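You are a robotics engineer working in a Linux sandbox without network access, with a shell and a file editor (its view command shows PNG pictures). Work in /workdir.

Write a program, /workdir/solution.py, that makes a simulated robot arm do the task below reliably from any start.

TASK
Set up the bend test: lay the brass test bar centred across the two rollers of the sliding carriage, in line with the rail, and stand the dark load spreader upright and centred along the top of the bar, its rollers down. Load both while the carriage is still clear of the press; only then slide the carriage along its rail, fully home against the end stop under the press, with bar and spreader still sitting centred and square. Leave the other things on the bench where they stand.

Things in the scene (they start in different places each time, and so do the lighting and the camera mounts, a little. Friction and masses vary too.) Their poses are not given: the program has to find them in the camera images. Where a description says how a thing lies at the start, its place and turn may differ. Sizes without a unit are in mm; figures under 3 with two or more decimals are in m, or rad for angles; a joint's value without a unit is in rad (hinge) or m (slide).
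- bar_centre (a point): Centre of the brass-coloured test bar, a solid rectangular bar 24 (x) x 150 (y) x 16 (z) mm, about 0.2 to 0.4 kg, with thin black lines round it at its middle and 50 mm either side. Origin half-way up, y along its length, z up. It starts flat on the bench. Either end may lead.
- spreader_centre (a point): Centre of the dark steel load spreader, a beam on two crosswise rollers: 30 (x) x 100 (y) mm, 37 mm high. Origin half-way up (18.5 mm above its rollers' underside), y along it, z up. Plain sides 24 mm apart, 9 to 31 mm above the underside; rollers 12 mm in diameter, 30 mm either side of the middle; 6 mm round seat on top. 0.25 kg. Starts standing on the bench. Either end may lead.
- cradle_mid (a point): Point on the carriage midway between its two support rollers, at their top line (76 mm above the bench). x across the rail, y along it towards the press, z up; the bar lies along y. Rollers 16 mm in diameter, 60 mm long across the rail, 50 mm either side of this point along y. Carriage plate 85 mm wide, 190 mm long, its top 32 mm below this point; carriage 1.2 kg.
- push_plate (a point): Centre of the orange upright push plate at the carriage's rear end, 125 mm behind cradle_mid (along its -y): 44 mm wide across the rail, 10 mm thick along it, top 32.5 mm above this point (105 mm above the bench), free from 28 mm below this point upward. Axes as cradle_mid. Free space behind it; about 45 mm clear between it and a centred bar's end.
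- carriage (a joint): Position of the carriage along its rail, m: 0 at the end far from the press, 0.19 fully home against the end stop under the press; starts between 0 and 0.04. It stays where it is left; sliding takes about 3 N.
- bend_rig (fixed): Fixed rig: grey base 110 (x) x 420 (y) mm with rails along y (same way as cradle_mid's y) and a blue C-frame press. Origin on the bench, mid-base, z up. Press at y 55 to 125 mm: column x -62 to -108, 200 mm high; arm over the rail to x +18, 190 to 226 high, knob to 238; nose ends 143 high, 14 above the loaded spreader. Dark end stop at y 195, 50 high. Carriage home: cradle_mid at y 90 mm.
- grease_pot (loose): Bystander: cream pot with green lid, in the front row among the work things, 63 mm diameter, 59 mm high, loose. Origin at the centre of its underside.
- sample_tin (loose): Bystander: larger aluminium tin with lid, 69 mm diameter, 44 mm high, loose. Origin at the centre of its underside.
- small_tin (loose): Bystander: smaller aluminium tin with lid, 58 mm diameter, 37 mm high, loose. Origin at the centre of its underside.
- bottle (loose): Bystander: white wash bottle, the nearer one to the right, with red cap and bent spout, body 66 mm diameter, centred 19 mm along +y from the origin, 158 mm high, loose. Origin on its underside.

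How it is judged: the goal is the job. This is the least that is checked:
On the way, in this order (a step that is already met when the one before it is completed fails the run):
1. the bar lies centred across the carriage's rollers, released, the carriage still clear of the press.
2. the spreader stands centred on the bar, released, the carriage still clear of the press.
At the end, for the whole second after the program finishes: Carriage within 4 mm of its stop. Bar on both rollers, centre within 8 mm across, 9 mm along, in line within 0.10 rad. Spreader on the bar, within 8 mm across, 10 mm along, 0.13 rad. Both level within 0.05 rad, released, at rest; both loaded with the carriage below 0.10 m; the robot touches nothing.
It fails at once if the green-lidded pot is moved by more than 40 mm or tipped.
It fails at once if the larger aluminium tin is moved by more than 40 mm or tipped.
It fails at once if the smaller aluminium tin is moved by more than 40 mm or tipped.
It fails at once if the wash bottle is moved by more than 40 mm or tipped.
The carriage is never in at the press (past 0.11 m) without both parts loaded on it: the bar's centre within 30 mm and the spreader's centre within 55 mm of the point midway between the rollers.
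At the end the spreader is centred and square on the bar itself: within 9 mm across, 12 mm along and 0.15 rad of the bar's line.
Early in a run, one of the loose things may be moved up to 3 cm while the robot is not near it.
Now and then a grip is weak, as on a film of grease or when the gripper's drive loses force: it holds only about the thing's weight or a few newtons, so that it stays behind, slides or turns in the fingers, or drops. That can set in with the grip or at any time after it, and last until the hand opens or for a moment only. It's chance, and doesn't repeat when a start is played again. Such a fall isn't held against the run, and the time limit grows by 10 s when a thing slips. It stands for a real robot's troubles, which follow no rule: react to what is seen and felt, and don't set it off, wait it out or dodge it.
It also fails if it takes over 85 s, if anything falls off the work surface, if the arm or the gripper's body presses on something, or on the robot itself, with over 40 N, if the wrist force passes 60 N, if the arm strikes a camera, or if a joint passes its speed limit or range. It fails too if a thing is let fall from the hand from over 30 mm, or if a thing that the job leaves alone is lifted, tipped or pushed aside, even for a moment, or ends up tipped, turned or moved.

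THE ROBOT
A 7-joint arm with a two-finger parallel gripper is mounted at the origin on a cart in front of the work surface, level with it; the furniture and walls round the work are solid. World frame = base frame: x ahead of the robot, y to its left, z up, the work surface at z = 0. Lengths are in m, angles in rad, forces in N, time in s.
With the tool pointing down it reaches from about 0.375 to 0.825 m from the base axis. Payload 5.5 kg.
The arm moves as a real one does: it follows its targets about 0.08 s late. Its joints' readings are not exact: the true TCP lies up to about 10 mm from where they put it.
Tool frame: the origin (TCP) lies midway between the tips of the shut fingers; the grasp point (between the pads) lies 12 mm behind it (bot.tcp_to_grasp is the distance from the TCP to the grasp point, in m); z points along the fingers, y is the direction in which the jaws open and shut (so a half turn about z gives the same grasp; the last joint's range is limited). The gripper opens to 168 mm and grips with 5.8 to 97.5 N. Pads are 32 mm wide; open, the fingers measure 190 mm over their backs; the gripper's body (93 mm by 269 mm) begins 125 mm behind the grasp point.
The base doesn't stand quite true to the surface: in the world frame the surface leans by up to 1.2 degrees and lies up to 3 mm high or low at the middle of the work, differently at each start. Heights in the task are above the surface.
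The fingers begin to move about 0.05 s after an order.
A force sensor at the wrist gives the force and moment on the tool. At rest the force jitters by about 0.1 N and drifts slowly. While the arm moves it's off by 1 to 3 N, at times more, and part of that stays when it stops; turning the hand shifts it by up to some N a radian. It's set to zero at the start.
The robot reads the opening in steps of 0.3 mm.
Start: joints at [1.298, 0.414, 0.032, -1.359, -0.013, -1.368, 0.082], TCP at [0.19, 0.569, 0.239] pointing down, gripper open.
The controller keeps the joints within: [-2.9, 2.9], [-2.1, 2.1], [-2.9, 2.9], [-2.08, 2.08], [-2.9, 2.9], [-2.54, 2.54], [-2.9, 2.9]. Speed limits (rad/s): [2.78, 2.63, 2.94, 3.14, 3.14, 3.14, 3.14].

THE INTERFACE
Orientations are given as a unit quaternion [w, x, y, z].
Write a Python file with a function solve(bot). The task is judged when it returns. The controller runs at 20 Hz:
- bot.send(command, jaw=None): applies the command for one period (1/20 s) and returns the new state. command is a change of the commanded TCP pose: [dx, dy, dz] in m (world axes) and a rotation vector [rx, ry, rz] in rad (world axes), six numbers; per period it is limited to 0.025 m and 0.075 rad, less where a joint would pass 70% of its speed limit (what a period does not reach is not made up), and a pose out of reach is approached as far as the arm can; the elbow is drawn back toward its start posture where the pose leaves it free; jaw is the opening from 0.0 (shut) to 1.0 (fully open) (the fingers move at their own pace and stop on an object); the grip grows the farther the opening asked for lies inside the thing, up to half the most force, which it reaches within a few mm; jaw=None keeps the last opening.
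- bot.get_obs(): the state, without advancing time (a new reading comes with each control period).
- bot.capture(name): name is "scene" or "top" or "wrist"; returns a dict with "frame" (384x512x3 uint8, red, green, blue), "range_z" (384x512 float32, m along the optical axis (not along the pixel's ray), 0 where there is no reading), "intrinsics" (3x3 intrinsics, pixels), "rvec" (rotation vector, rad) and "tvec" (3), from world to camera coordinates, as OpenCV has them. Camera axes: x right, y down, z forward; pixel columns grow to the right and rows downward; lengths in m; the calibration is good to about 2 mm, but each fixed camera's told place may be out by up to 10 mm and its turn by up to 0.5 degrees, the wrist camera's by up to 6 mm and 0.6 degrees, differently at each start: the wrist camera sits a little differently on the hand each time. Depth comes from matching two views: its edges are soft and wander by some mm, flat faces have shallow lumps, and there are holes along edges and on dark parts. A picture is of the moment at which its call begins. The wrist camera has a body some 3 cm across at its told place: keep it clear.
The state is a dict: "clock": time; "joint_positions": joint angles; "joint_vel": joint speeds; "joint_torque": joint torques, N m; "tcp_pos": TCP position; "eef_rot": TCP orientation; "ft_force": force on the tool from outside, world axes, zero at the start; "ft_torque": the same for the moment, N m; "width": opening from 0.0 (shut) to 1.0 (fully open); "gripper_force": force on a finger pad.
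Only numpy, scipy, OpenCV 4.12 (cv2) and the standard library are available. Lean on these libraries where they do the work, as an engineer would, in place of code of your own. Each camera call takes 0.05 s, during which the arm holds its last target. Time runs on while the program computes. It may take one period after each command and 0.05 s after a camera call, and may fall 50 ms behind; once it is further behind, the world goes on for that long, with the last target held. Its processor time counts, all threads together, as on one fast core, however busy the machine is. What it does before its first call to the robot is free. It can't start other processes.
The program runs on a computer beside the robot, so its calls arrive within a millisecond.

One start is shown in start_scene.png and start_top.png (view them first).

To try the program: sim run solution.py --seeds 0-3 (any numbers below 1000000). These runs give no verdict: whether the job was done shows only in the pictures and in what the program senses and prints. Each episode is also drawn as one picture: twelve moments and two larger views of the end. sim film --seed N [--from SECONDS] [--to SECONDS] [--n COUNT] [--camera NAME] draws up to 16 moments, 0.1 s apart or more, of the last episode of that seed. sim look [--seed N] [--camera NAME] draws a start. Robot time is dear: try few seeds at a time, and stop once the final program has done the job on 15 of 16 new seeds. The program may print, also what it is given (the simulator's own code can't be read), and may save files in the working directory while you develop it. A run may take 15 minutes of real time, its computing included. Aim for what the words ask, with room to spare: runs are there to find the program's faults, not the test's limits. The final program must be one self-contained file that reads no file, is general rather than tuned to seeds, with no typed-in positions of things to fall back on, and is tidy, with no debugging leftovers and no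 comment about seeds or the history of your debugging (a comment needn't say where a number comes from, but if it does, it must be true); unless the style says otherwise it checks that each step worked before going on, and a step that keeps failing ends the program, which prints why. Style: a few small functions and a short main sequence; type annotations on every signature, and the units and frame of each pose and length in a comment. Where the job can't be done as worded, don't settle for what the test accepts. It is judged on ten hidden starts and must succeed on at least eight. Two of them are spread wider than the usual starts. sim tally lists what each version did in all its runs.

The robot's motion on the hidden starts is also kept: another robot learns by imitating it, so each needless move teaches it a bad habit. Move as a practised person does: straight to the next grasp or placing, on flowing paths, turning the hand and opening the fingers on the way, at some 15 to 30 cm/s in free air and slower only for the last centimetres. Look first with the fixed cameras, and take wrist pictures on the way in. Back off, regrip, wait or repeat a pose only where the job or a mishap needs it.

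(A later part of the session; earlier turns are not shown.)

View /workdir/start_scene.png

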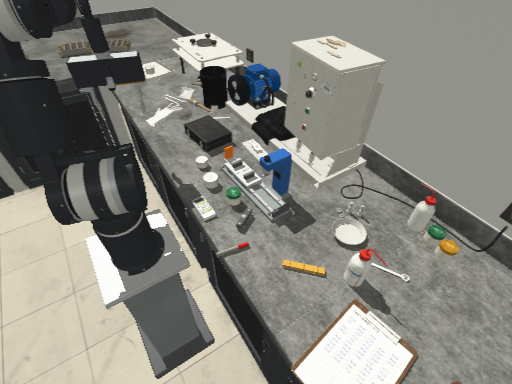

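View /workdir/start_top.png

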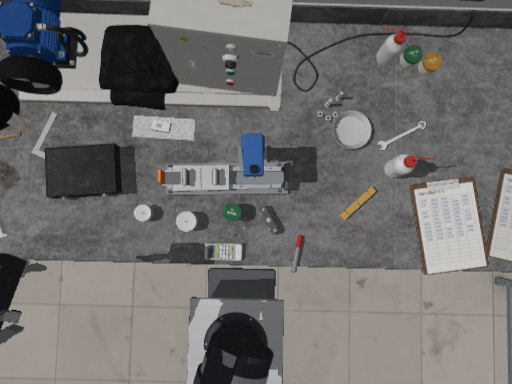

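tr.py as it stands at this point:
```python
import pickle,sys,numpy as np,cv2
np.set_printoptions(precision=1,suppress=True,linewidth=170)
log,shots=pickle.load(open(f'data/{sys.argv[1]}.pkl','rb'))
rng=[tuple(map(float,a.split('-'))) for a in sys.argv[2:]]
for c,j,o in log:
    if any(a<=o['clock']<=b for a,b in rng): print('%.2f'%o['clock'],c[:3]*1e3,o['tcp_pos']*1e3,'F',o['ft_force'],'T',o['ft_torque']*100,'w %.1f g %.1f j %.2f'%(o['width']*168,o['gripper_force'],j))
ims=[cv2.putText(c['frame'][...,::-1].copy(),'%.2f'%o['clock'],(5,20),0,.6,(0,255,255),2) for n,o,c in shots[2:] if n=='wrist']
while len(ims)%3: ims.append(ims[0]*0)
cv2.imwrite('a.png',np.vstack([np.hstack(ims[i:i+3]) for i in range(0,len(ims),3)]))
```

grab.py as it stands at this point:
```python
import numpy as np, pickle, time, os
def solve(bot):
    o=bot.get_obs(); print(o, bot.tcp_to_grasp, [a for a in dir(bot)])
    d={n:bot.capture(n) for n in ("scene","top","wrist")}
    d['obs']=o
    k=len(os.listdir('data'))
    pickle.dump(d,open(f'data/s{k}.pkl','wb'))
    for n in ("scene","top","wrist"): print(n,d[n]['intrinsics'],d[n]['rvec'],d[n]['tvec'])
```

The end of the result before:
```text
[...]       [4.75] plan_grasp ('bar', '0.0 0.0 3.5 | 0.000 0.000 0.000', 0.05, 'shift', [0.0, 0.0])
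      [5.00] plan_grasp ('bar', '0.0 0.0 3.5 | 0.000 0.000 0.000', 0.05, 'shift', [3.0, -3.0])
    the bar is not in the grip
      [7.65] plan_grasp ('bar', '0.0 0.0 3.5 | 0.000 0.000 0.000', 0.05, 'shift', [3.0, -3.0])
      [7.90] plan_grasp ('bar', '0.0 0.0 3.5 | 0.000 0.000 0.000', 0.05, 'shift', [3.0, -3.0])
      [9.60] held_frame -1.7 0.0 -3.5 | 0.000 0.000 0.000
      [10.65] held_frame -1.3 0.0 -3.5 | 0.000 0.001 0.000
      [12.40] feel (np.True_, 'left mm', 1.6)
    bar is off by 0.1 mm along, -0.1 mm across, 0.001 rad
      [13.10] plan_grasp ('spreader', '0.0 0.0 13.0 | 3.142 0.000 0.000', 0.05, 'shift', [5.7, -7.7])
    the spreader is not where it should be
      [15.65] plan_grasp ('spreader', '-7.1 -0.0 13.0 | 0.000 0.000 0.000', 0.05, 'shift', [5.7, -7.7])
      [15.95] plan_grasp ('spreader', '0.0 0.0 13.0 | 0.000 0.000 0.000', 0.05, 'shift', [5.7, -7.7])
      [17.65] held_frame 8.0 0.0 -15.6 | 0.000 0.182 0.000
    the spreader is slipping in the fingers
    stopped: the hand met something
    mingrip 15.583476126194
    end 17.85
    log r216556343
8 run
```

```bash
cd /workdir; python3 tr.py r216544048 21.3-23.9 | awk 'NR%2==0'; python3 tr.py r216486825 21.5-26.3| awk 'NR%4==0'; python3 tr.py r216556343 3.0-4.4 6.0-7.2 16.9-18; ls pics
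```

View /workdir/a.png

```text
21.35 [-0.1 -2.4  0. ] [648.7 150.2  74.2] F [-0.2 -0.9 -0.5] T [ 3.2 -2.1  0.5] w 0.3 g 0.0 j 0.00
21.45 [-0.1 -2.5  0. ] [649.2 144.8  75.1] F [-1.2  3.7 -4.3] T [111.   19.1   0. ] w 0.3 g 1.8 j 0.00
21.55 [-0.1 -3.6  0. ] [649.3 139.6  75.9] F [-2.   3.  -3.5] T [95.5 23.7 -0.1] w 0.3 g 1.6 j 0.00
21.65 [-0.2 -5.4  0.1] [649.2 132.4  76.3] F [-0.1  5.8 -2.9] T [117.7  20.9   0.9] w 0.3 g 1.9 j 0.00
21.75 [-0.2 -7.2  0.1] [649.  121.4  76.5] F [ 0.6  5.2 -3.6] T [131.6   6.8   2. ] w 0.3 g 2.1 j 0.00
21.85 [-0.2 -7.2  0.1] [648.7 106.4  76.8] F [ 0.3  5.7 -3.6] T [108.6  -3.4   2. ] w 0.3 g 1.8 j 0.00
21.95 [-0.2 -7.2  0.1] [648.4  90.4  77.4] F [-0.2  2.4 -2.6] T [91.3  0.7  1.8] w 0.3 g 1.6 j 0.00
22.05 [-0.2 -7.2  0.1] [648.1  75.8  77.6] F [-0.3  3.  -3.7] T [ 94.7 -10.2   2.9] w 0.3 g 1.6 j 0.00
22.15 [-0.2 -7.2  0.1] [647.8  61.9  77.7] F [ 1.5  4.1 -1. ] T [ 97.8 -25.8   4. ] w 0.3 g 1.7 j 0.00
22.25 [-0.2 -7.2  0.1] [647.5  48.   77.9] F [ 2.6  4.3 -0.5] T [ 98.4 -51.2   5.1] w 0.3 g 1.7 j 0.00
22.35 [-0.2 -7.2  0.1] [647.1  33.8  78. ] F [ 2.5  4.2 -0.5] T [ 97.4 -80.5   8. ] w 0.3 g 1.7 j 0.00
22.45 [-0.2 -5.3  0.1] [646.6  19.7  78.2] F [1.  1.9 0.5] T [ 77.1 -74.    6.5] w 0.3 g 1.4 j 0.00
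22.55 [-0.1 -3.7  0. ] [645.9   8.   78.2] F [ 2.2  0.9 -0.1] T [ 51.9 -55.6   5.2] w 0.3 g 1.1 j 0.00
22.65 [-0.1 -2.5  0. ] [645.5   0.9  78.2] F [1.1 1.9 1.4] T [ 56.2 -45.9   4.2] w 0.3 g 1.1 j 0.00
22.75 [-0.1 -1.7  0. ] [645.4  -3.1  78.2] F [1.4 2.5 2.5] T [ 66.2 -38.4   4.2] w 0.3 g 1.2 j 0.00
22.85 [-0.  -1.2  0. ] [645.3  -5.8  78.2] F [1.8 2.4 2.3] T [ 69.  -36.9   4.2] w 0.3 g 1.3 j 0.00
22.95 [-0.  -0.8  0. ] [645.2  -8.   78.2] F [1.3 2.6 2.6] T [ 68.3 -39.3   4.1] w 0.3 g 1.3 j 0.00
23.05 [-0.  -0.7  0. ] [645.2  -9.7  78.2] F [1.5 2.4 2.3] T [ 69.  -42.7   3.5] w 0.3 g 1.3 j 0.00
23.15 [-0.  -0.7  0. ] [645.1 -11.2  78.2] F [1.6 3.  2.3] T [ 72.3 -47.7   4.7] w 0.3 g 1.3 j 0.00
23.25 [-0.  -0.7  0. ] [645.1 -12.7  78.2] F [2.  2.8 2.6] T [ 71.8 -51.1   5.2] w 0.3 g 1.3 j 0.00
23.35 [-0.  -0.7  0. ] [645.1 -14.3  78.2] F [2.  2.3 2.2] T [ 71.9 -57.7   5.4] w 0.3 g 1.3 j 0.00
23.45 [-0.  -0.7  0. ] [645.  -15.8  78.2] F [2.7 2.3 2.4] T [ 71.3 -64.4   6.1] w 0.3 g 1.3 j 0.00
23.55 [-0.  -0.7  0. ] [645.  -17.3  78.2] F [2.1 2.3 1.2] T [ 72.1 -62.    5.8] w 0.3 g 1.3 j 0.00
23.65 [0.2 1.6 0.5] [644.9 -17.8  78.2] F [ 3.5 10.7  6. ] T [286.3 -93.2  12.2] w 0.3 g 5.5 j 0.00
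23.75 [0.1 2.9 0. ] [644.9 -17.7  78.3] F [ 3.1  5.9 -5.3] T [171.8 -80.4   9.9] w 0.3 g 3.0 j 0.00
23.85 [0.2 5.7 0.5] [644.9 -15.4  78.4] F [ 0.7 -1.8  0.3] T [-19.5  -2.   -0. ] w 0.3 g 0.0 j 0.00
21.65 [-0.1 10.2 -3.7] [656.1 121.9 446.6] F [-1.4 -1.8  2.3] T [-10.7   5.3   0.7] w 0.3 g 0.0 j 0.00
21.85 [ -0.    0.9 -14. ] [657.7 162.5 411.5] F [1.8 4.5 1.7] T [ 51.8 -12.6   0.7] w 0.3 g 0.0 j 0.00
22.05 [ -0.   0. -14.] [654.1 157.7 356.3] F [0.3 0.4 0.6] T [ 3.4  3.4 -0.3] w 0.3 g 0.0 j 0.00
22.25 [  0.   0. -14.] [655.6 156.  301.3] F [ 1.  -0.3 -0.3] T [ 3.1 -1.6 -0.1] w 0.3 g 0.0 j 0.00
22.45 [  0.   0. -14.] [656.4 156.7 248.6] F [-0.   0.1  1.5] T [3.8 2.9 0.1] w 0.3 g 0.0 j 0.00
22.65 [  0.   0. -14.] [656.9 157.1 192.4] F [-0.2  1.  -0.6] T [3.9 1.7 0.1] w 0.3 g 0.0 j 0.00
22.85 [ 0.   0.  -9.2] [656.4 157.2 139.1] F [ 1.5 -0.2 -1.6] T [3.6 1.4 0.3] w 0.3 g 0.0 j 0.00
23.05 [ 0.   0.  -4.6] [656.7 157.8 106.6] F [ 0.2  0.1 -0.1] T [ 5.2 -1.3  1. ] w 0.3 g 0.0 j 0.00
23.25 [ 0.   0.  -2.3] [656.1 158.5  88.8] F [0. 1. 0.] T [3.9 1.5 0.5] w 0.3 g 0.0 j 0.00
23.45 [ 0.   0.  -0.2] [655.5 159.2  79.9] F [ 0.1  0.7 -0.2] T [ 4.5 -1.4  0.1] w 0.3 g 0.0 j 0.00
23.65 [-0.2 -2.4  0. ] [653.6 156.2  76.9] F [ 0.   0.4 -0.8] T [10.3  0.8 -0.5] w 0.3 g 0.0 j 0.00
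23.85 [-0.2 -2.4  0. ] [652.9 144.4  76.5] F [-0.3  0.  -0.1] T [ 1.8 -0.8 -0.3] w 0.3 g 0.0 j 0.00
24.05 [-0.3 -4.4  0. ] [652.8 133.5  78. ] F [-0.5  4.6 -2.8] T [105.3  22.8  -0.6] w 0.3 g 1.7 j 0.00
24.25 [-0.5 -7.2  0. ] [651.4 111.3  78.3] F [-0.8  4.7 -4.2] T [119.7   7.9   0.5] w 0.3 g 2.0 j 0.00
24.45 [-0.5 -7.2  0. ] [649.5  80.   79.1] F [-0.6  3.8 -2.5] T [88.7 19.5  0.8] w 0.3 g 1.6 j 0.00
24.65 [-0.5 -7.2  0. ] [647.6  52.1  79.3] F [-0.2  3.4  2.5] T [92.4 20.   0.5] w 0.3 g 1.7 j 0.00
24.85 [-0.5 -7.1  0. ] [645.8  23.8  79.5] F [-1.3  5.1  3.2] T [86.9 -7.1  2.6] w 0.3 g 1.7 j 0.00
25.05 [-0.3 -3.9  0. ] [643.9  -2.7  79.5] F [1.2 1.2 0.9] T [ 47.7 -45.1   4.6] w 0.3 g 1.1 j 0.00
25.25 [-0.1 -1.8  0. ] [642.7 -14.9  79.3] F [1.  2.7 1.7] T [ 60.1 -37.2   4.3] w 0.3 g 1.2 j 0.00
25.45 [-0.1 -0.9  0. ] [642.3 -20.   79.4] F [1.6 2.  1. ] T [ 64.2 -50.6   4.8] w 0.3 g 1.3 j 0.00
25.65 [-0.1 -0.7  0. ] [642.1 -23.2  79.4] F [2.3 2.9 0.8] T [ 67.1 -64.9   5.2] w 0.3 g 1.3 j 0.00
25.85 [-0.1 -0.7  0. ] [641.8 -26.3  79.4] F [1.8 2.7 0.6] T [ 66.7 -59.6   5. ] w 0.3 g 1.3 j 0.00
26.05 [-0.1 -0.7  0. ] [641.5 -29.3  79.5] F [1.8 2.9 0. ] T [ 67.3 -59.    5.1] w 0.3 g 1.3 j 0.00
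26.25 [0.2 1.4 0.5] [641.3 -31.4  79.5] F [4.  8.4 4.1] T [ 215.4 -113.9   12. ] w 0.3 g 4.3 j 0.00
3.00 [ 0.   0.  -1.4] [376.5 183.3   5.7] F [ 0.4  0.2 -0.1] T [-1.2  0.3 -0.1] w 50.2 g 0.0 j 0.30
3.05 [ 0.   0.  -0.2] [376.4 183.4   4.1] F [ 0.3  0.3 -0.4] T [ 0.2 -1.5 -0.5] w 50.2 g 0.0 j 0.30
3.10 [0. 0. 0.] [376.1 183.2   3.1] F [ 0.2  0.7 -0.5] T [-2.2  0.3 -0.4] w 50.2 g 0.0 j 0.14
3.15 [0. 0. 0.] [376.  183.1   2.8] F [-0.2  0.2 -0.5] T [-3.4  1.3 -0.3] w 45.2 g 0.0 j 0.14
3.20 [0. 0. 0.] [376.  183.1   2.8] F [-0.2  0.2 -0.1] T [-2.8  0.2  0.1] w 36.5 g 0.0 j 0.14
3.25 [0. 0. 0.] [376.1 183.1   2.8] F [-0.1  0.   0. ] T [-2.2  0.   0.1] w 28.2 g 0.0 j 0.14
3.30 [0. 0. 0.] [376.1 183.1   2.8] F [ 0. -0. -0.] T [-1.3  0.3 -0.2] w 24.8 g 0.0 j 0.14
3.35 [0. 0. 0.] [376.1 183.1   2.8] F [-0.2 -0.   0.4] T [ 1.3  2.5 -3.5] w 23.8 g 29.9 j 0.14
3.40 [0. 0. 0.] [376.1 183.1   2.8] F [ 0.2 -0.   0.3] T [-1.4 -1.  -3.6] w 23.8 g 36.4 j 0.00
3.45 [0. 0. 0.] [376.1 183.1   2.8] F [0.2 0.1 0.3] T [ 0.5 -6.6 -2.1] w 23.8 g 48.7 j 0.00
3.50 [ 0.  -0.   1.5] [376.1 183.1   2.8] F [0.  0.  0.8] T [-5.3  9.3  1.8] w 23.8 g 28.4 j 0.00
3.55 [ 0.  -0.1  3. ] [376.1 183.1   2.9] F [-0.9  0.2 -2.5] T [-4.6 21.9  0.9] w 23.8 g 16.7 j 0.00
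3.60 [ 0.1 -0.1  4.5] [375.5 182.9   3.8] F [ 2.4  1.6 -3.3] T [ 11.1 -33.6   0.4] w 23.8 g 15.7 j 0.00
3.65 [ 0.1 -0.3  6. ] [373.3 181.7   6.4] F [-0.6  1.4 -3.2] T [ 0.5  2.1 -0.1] w 23.8 g 15.6 j 0.00
3.70 [ 0.2 -0.5  7.5] [372.3 180.6  11.5] F [-0.2  1.  -3.3] T [-3.7  3.8 -0.5] w 23.8 g 15.6 j 0.00
3.75 [ 0.4 -1.   8.9] [373.1 180.4  18.8] F [-1.6 -0.1 -2.3] T [-7.3 19.5  0.7] w 12.7 g 0.0 j 0.00
3.80 [0. 0. 0.] [374.4 180.4  27.4] F [-1.3 -0.5  1.3] T [-10.5  13.2   0.5] w 4.3 g 0.0 j 0.25
3.85 [0. 0. 0.] [377.5 181.7  33.9] F [ 1.3 -0.5  4. ] T [-1.3 -8.4  0.2] w 9.3 g 0.0 j 0.25
3.90 [0. 0. 0.] [379.2 182.7  36.7] F [1.4 0.6 1.8] T [  3.5 -12.5  -0.2] w 18.0 g 0.0 j 0.25
3.95 [0. 0. 0.] [378.9 182.5  36.8] F [-0. -0.  0.] T [-0.3  4.8  0.1] w 28.2 g 0.0 j 0.25
4.00 [0. 0. 0.] [378.5 182.2  36.4] F [ 0.2 -0.2 -0.2] T [-1.1  0.2  0.1] w 36.8 g 0.0 j 0.25
4.05 [0. 0. 0.] [378.1 181.7  35.9] F [ 0.2 -0.3 -0.7] T [-2.8  1.3 -0.4] w 40.2 g 0.0 j 0.25
4.10 [0. 0. 0.] [377.7 181.3  35.3] F [-0.2 -0.2 -0.7] T [-2.8  1.3  0.5] w 41.5 g 0.0 j 0.25
4.15 [-0.  -0.   1.5] [377.3 181.   34.9] F [ 0.5  0.3 -0.7] T [ 0.5 -3.6 -0.6] w 41.8 g 0.0 j 0.30
4.20 [0. 0. 3.] [376.4 180.3  34.9] F [ 0.2  0.4 -0.2] T [ 1.2 -4.6 -0.1] w 46.1 g 0.0 j 0.30
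4.25 [0.  0.  4.5] [374.9 179.3  35.6] F [-0.1 -0.5 -1.2] T [-8.   1.4  0.3] w 48.6 g 0.0 j 0.30
4.30 [0. 0. 6.] [373.9 179.1  38.1] F [-0.5  0.3 -2.3] T [-3.6  2.9 -0.3] w 49.5 g 0.0 j 0.30
4.35 [0.  0.  7.5] [373.6 179.5  43. ] F [-0.1  0.6 -2.4] T [0.7 2.8 0.3] w 49.8 g 0.0 j 0.30
4.40 [0. 0. 9.] [374. 180.  50.] F [ 0.5  0.8 -1.4] T [ 2.1 -1.5 -0. ] w 49.8 g 0.0 j 0.30
6.00 [0. 0. 0.] [370.3 182.    3.1] F [ 0.6  0.2 -0.2] T [-3.1 -0.6  0.1] w 50.2 g 0.0 j 0.14
6.05 [0. 0. 0.] [370.3 181.6   2.8] F [0.1 0.2 0. ] T [-4.6  0.7  0.3] w 45.2 g 0.0 j 0.14
6.10 [0. 0. 0.] [370.4 181.4   2.8] F [ 0.1  0.2 -0.1] T [-2.9 -1.5 -0.4] w 36.5 g 0.0 j 0.14
6.15 [0. 0. 0.] [370.5 181.4   2.8] F [-0.1  0.1  0.1] T [-3.2 -0.8 -0.1] w 28.2 g 0.0 j 0.14
6.20 [0. 0. 0.] [370.5 181.4   2.8] F [-1.2 -0.3  0.7] T [-10.9  28.6   2.6] w 24.8 g 0.5 j 0.14
6.25 [0. 0. 0.] [370.5 181.4   2.8] F [0.1 0.5 1.4] T [ 6.7 -0.1  0. ] w 23.8 g 30.4 j 0.14
6.30 [0. 0. 0.] [370.5 181.4   2.8] F [-0.2  0.9  0.9] T [22.   3.3  0.5] w 23.8 g 36.5 j 0.00
6.35 [0. 0. 0.] [370.5 181.4   2.8] F [-0.   1.   0.5] T [19.3  1.1  0.6] w 23.8 g 48.7 j 0.00
6.40 [ 0.  -0.   1.5] [370.5 181.3   2.8] F [-0.3  0.7 -0.9] T [15.8  5.5  0.2] w 23.8 g 48.7 j 0.00
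6.45 [ 0.1 -0.1  3. ] [370.7 181.1   2.9] F [-0.8  0.4 -2.4] T [ 6.  14.8  0.8] w 23.8 g 21.3 j 0.00
6.50 [ 0.1 -0.1  4.5] [370.5 180.3   3.8] F [ 1.7  1.1 -3.3] T [ 18.9 -34.6   0.7] w 23.8 g 18.3 j 0.00
6.55 [ 0.2 -0.2  6. ] [368.7 178.3   6.5] F [-0.4  0.5 -4.3] T [-1.6  1.1  0.3] w 23.8 g 17.9 j 0.00
6.60 [ 0.3 -0.4  7.5] [367.8 176.8  11.6] F [-0.2 -0.4 -4.3] T [-7.9  5.8 -0. ] w 23.8 g 17.9 j 0.00
6.65 [ 0.7 -0.8  8.9] [368.4 176.5  18.8] F [ 0.2 -0.7 -1. ] T [-2.7  4.6  0.2] w 12.4 g 0.0 j 0.00
6.70 [0. 0. 0.] [370.  176.8  27.4] F [-2.1 -1.2  0.9] T [-9.9 12.2 -0.2] w 4.3 g 0.0 j 0.25
6.75 [0. 0. 0.] [373.3 178.4  33.9] F [ 0.9 -1.2  3.4] T [ -2.1 -10.5  -0.1] w 9.0 g 0.0 j 0.25
6.80 [0. 0. 0.] [375.  179.8  36.6] F [0.8 0.4 2.3] T [  4.5 -14.1   0.3] w 18.0 g 0.0 j 0.25
6.85 [0. 0. 0.] [374.6 179.8  36.7] F [-0.9  0.2  0.1] T [0.8 5.8 0.6] w 28.2 g 0.0 j 0.25
6.90 [0. 0. 0.] [374.1 179.4  36.4] F [0.1 0.2 0.1] T [-1.1  0.2  0.2] w 36.8 g 0.0 j 0.25
6.95 [0. 0. 0.] [373.8 179.   35.9] F [ 0.5 -0.1 -0.4] T [-2.3  1.8 -0.1] w 40.2 g 0.0 j 0.25
7.00 [0. 0. 0.] [373.4 178.6  35.4] F [-0.   0.  -0.4] T [-2.   1.5 -0.6] w 41.5 g 0.0 j 0.25
7.05 [-0.  -0.   1.5] [373.  178.2  35. ] F [ 0.4  0.2 -0.6] T [-0.6 -4.3 -0.3] w 41.8 g 0.0 j 0.30
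7.10 [0. 0. 3.] [372.  177.7  35. ] F [-0.3  0.1 -0.7] T [-3.1 -5.9 -0.4] w 46.1 g 0.0 j 0.30
7.15 [0.  0.  4.5] [370.2 177.2  35.7] F [-0.8 -0.1 -1.8] T [-8.7  1.9 -0.2] w 48.6 g 0.0 j 0.30
7.20 [0. 0. 6.] [368.8 177.7  38.1] F [-1.3 -0.5 -1.7] T [-1.2  4.8  0.5] w 49.5 g 0.0 j 0.30
16.90 [ 0.   0.  -0.5] [452.4 395.4  15.8] F [ 0.7  0.3 -0.7] T [-0.5 -1.3  0.3] w 50.2 g 0.0 j 0.30
16.95 [0. 0. 0.] [452.2 395.2  14.6] F [ 0.3  0.3 -0.2] T [-2.2  0.2  0.8] w 50.2 g 0.0 j 0.14
17.00 [0. 0. 0.] [452.1 395.   14.1] F [-0.  -0.1 -0.2] T [-3.1  0.5  0.4] w 45.2 g 0.0 j 0.14
17.05 [0. 0. 0.] [452.1 395.   13.9] F [-0.1  0.  -0.2] T [-2.8 -0.2  0.8] w 36.5 g 0.0 j 0.14
17.10 [0. 0. 0.] [452.2 395.   13.8] F [0.2 0.1 0. ] T [-0.3 -0.3  0.7] w 28.2 g 0.0 j 0.14
17.15 [0. 0. 0.] [452.1 394.9  13.6] F [ 0.4 -0.4  1. ] T [-24.3 -14.6   2. ] w 24.8 g 0.6 j 0.14
17.20 [0. 0. 0.] [452.1 394.9  13.5] F [-0.7  0.4  8.8] T [ 8.2 22.4  5.4] w 23.8 g 34.1 j 0.14
17.25 [0. 0. 0.] [452.2 394.9  13.4] F [-3.5 -1.5 15.9] T [-38.6  99.3   7. ] w 23.8 g 38.5 j 0.00
17.30 [0. 0. 0.] [452.3 394.9  13.4] F [-4.5 -2.1 21.1] T [-49.8 126.1   1.7] w 23.8 g 48.6 j 0.00
17.35 [ 0.  -0.   1.5] [452.4 394.9  13.4] F [-5.6 -2.6 24.5] T [-62.3 155.    2.2] w 23.8 g 48.6 j 0.00
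17.40 [ 0. -0.  3.] [452.6 395.1  13.6] F [-0.3 -0.6 -0.2] T [-17.   13.7   0.4] w 23.8 g 48.6 j 0.00
17.45 [ 0.  -0.   4.5] [452.6 395.3  14.4] F [  3.    3.4 -21.4] T [48.5 17.5  9.4] w 23.8 g 48.8 j 0.00
17.50 [ 0. -0.  6.] [451.3 394.4  16.4] F [  3.8   4.  -22.1] T [ 35.9 -10.6   3.9] w 23.8 g 48.7 j 0.00
17.55 [ 0.  -0.   7.5] [449.  392.4  20.4] F [  1.1   1.9 -22.9] T [-1.1 49.6  4.6] w 23.8 g 48.7 j 0.00
17.60 [ 0.  -0.1  9. ] [447.6 391.2  27.1] F [-6.6 -0.2 -4.8] T [ 30.1 109.4  18.1] w 23.8 g 48.6 j 0.00
17.65 [ 0.1 -0.2 10.5] [447.6 391.5  36.5] F [-8.8 -0.2 -7.2] T [-31.  245.6  11.2] w 23.8 g 48.7 j 0.00
17.75 [-0.   0.  -1.5] [448.2 392.5  54.8] F [-20.4  -8.3  13.8] T [-240.4  551.1   -8. ] w 23.8 g 48.7 j 0.00
17.80 [-0.  0. -3.] [448.8 393.   57.5] F [-24.9 -13.2  12.5] T [-353.4  667.2  -15.2] w 23.8 g 48.7 j 0.00
17.85 [-3.4 -1.4  6.5] [448.8 392.9  57.2] F [-18.7 -10.1   5.4] T [-271.   485.9  -12.6] w 23.8 g 48.7 j 0.00
film_15_3.png
film_15_4.png
film_15_5.png
film_15_6.png
film_15_7.png
film_15_8.png
film_19_10.png
film_19_5.png
film_19_6.png
film_19_9.png
film_27_11.png
film_27_12.png
film_27_13.png
film_27_14.png
film_27_15.png
film_27_16.png
film_27_17.png
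film_27_9.png
film_8_2.png
film_8_3.png
film_9_2.png
part_0_6.png
part_1_6.png
part_2_3.png
```

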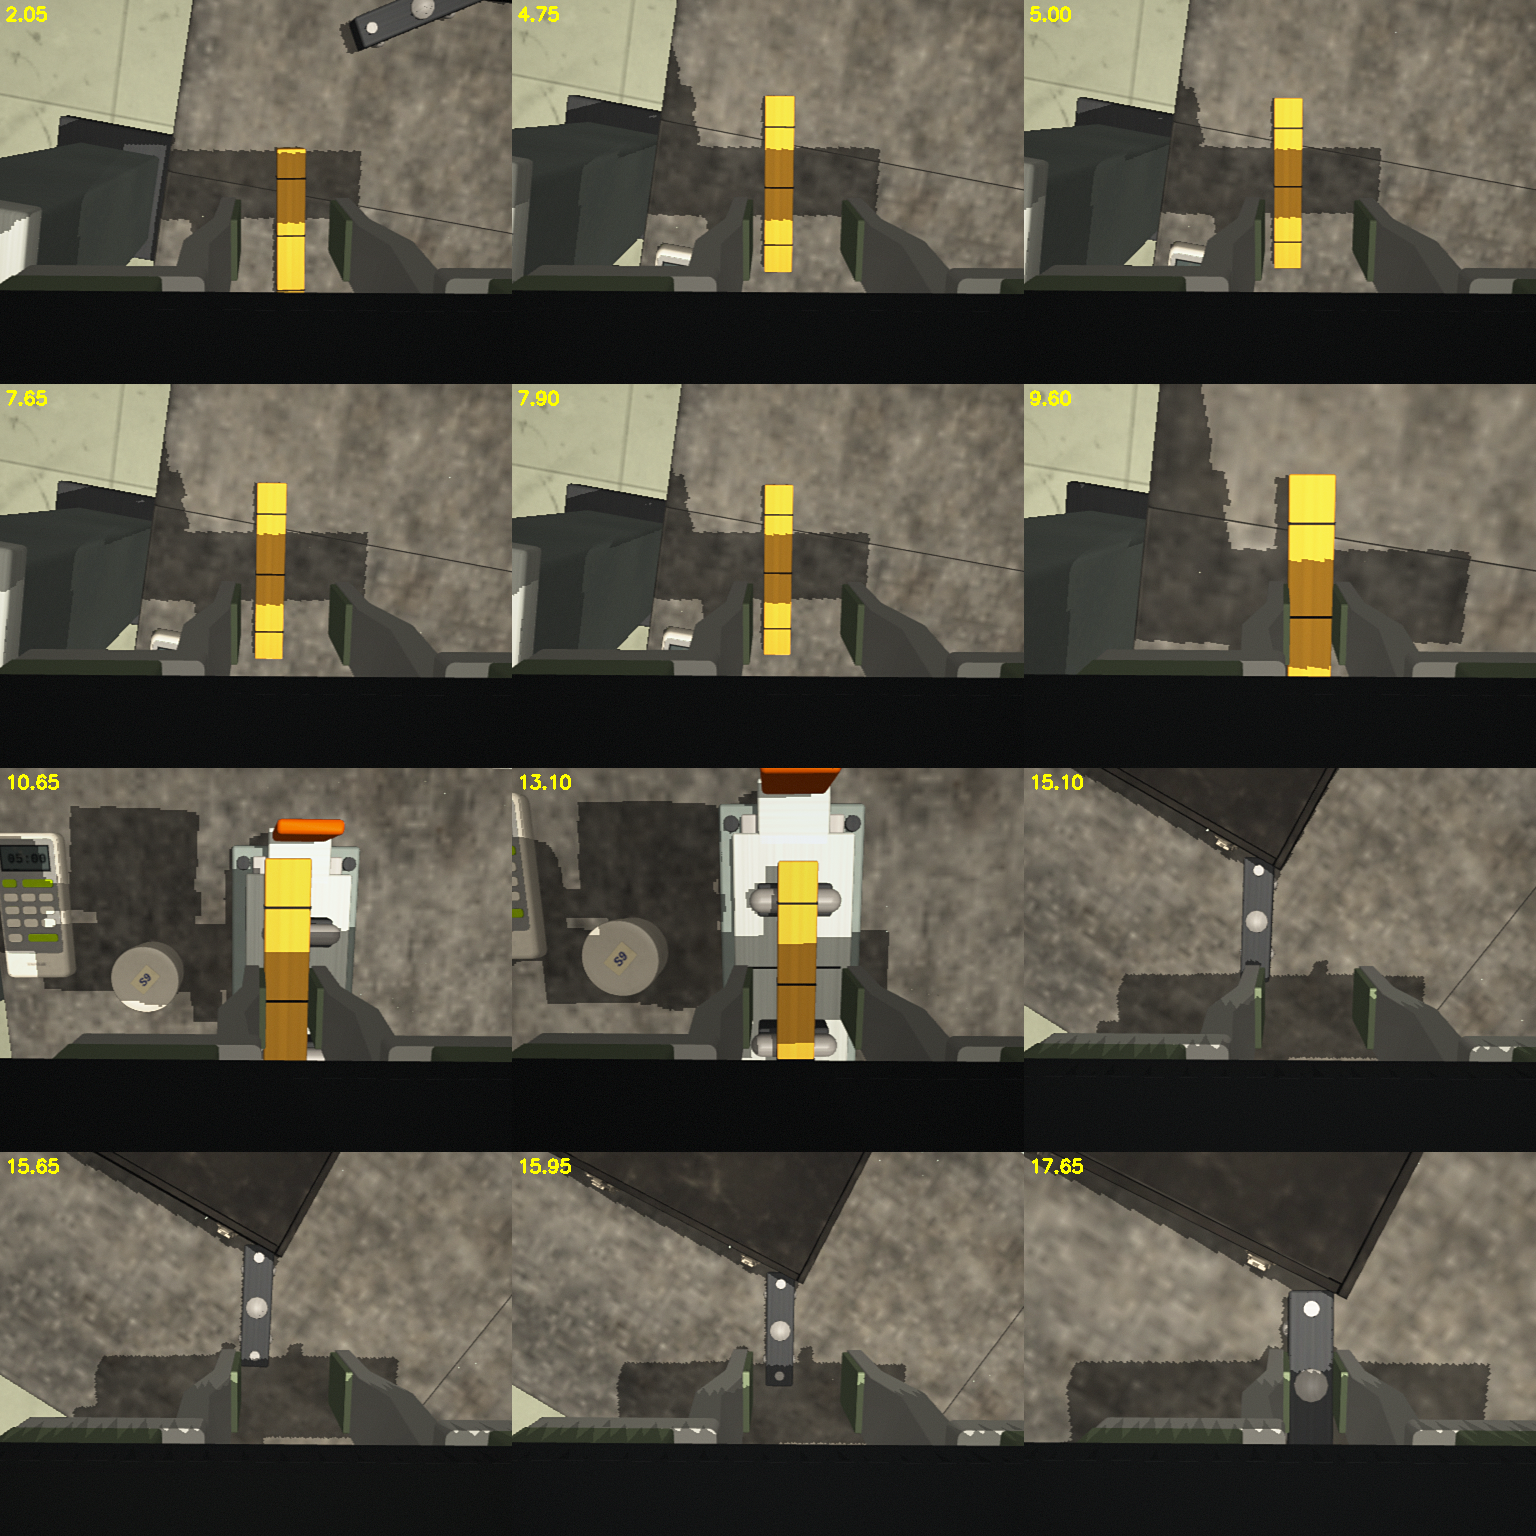

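View /workdir/pics/film_27_15.png

```bash
cd /workdir; sim run grab.py --seeds 15 >/dev/null; ls -t data | head -1; cat > rp8.py <<'E'
import pickle,glob,os,numpy as np,solution as S,cv2
np.set_printoptions(precision=3,suppress=True,linewidth=160)
class B:
    def __init__(s,d): s.d=d
    def get_obs(s): return s.d['obs']
    def capture(s,n): return s.d[n]
f=max(glob.glob('data/s*'),key=os.path.getmtime);b=B(pickle.load(open(f,'rb')));sc=S.Scene(S.Arm(b))
print(S.pose_of(sc.cradle),[S.pose_of(x) for x in sc.parts.values()])
cv2.imwrite('a.png',np.hstack([cv2.resize(cv2.applyColorMap(np.clip(sc.heights[::-1,::-1]*700,0,255).astype(np.uint8),cv2.COLORMAP_TURBO),None,fx=2.56,fy=2.56,interpolation=0),cv2.resize(b.d['top']['frame'][:256,150:350,::-1],None,fx=3,fy=3)]))
for y in np.arange(-.15,.4,.05):
    col=sc.heights[:,int((y+.8)/.003)];x=np.arange(300)*.003+.1;print(round(y,2),[round(x[(col>h)&(x>.75)].min(),3) if ((col>h)&(x>.75)).any() else None for h in(.03,.1,.2,.3)])
E
python3 rp8.py
```

View /workdir/a.png

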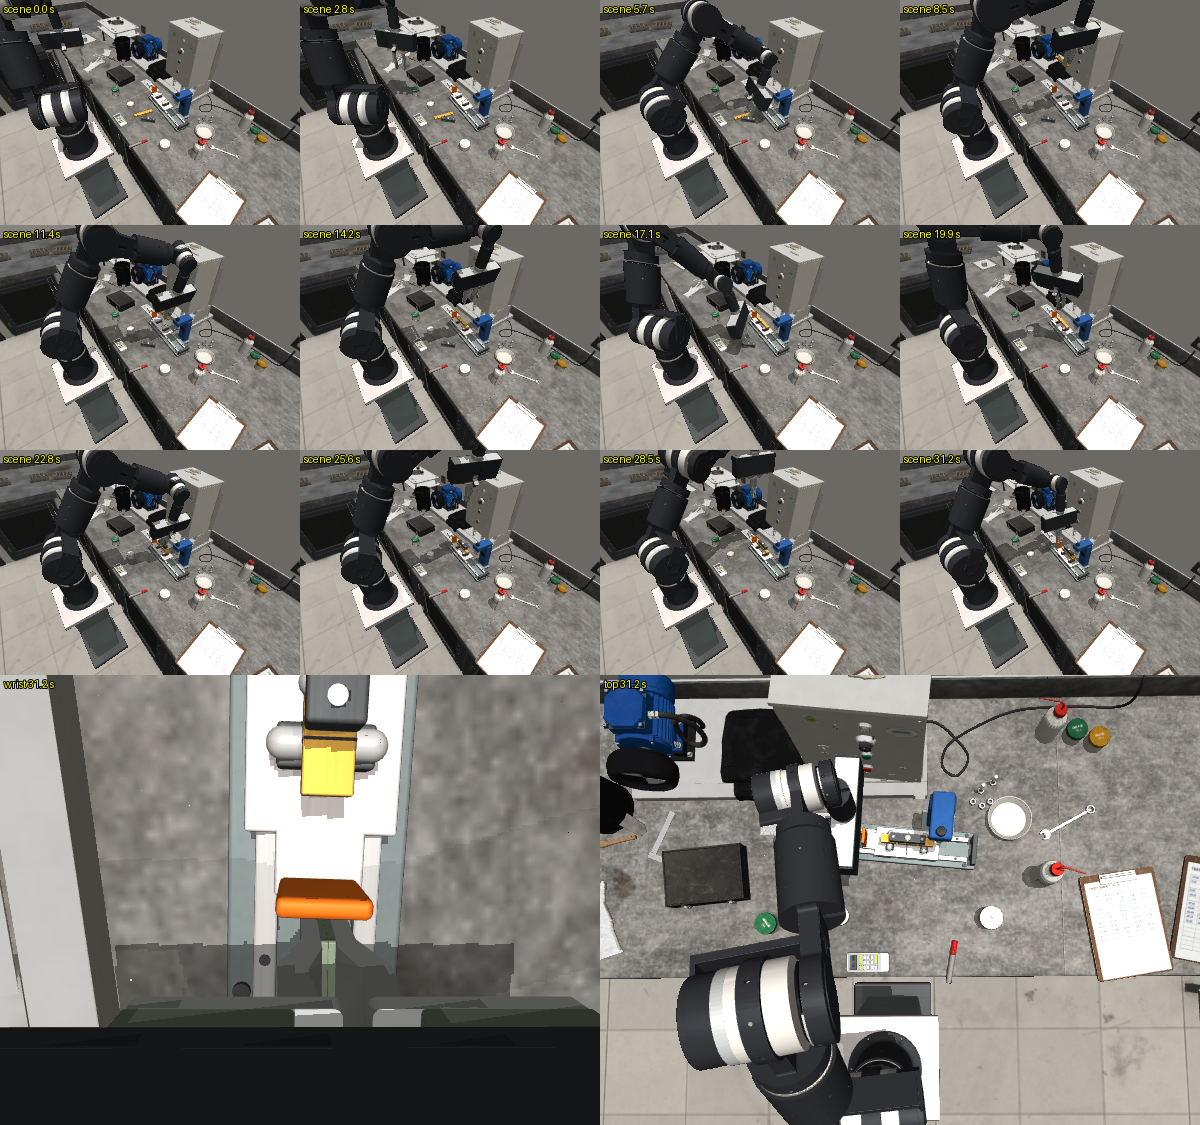

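```text
s26.pkl
[ 0.665  0.015  0.076 -1.669  0.     0.   ] [array([0.487, 0.015, 0.   , 2.945, 0.   , 0.   ]), array([ 0.476, -0.067,  0.   ,  2.295,  0.   ,  0.   ])]
-0.15 [np.float64(0.751), np.float64(0.751), np.float64(0.751), None]
-0.1 [np.float64(0.796), np.float64(0.796), np.float64(0.799), np.float64(0.808)]
-0.05 [np.float64(0.802), np.float64(0.802), np.float64(0.802), np.float64(0.802)]
0.0 [np.float64(0.802), np.float64(0.802), np.float64(0.802), np.float64(0.802)]
0.05 [np.float64(0.802), np.float64(0.808), np.float64(0.808), np.float64(0.808)]
0.1 [np.float64(0.802), np.float64(0.817), np.float64(0.817), np.float64(0.817)]
0.15 [np.float64(0.802), np.float64(0.817), np.float64(0.817), np.float64(0.817)]
0.2 [np.float64(0.802), np.float64(0.829), np.float64(0.829), np.float64(0.829)]
0.25 [np.float64(0.802), np.float64(0.901), None, None]
0.3 [np.float64(0.787), np.float64(0.877), np.float64(0.988), None]
0.35 [np.float64(0.793), np.float64(0.88), None, None]
```

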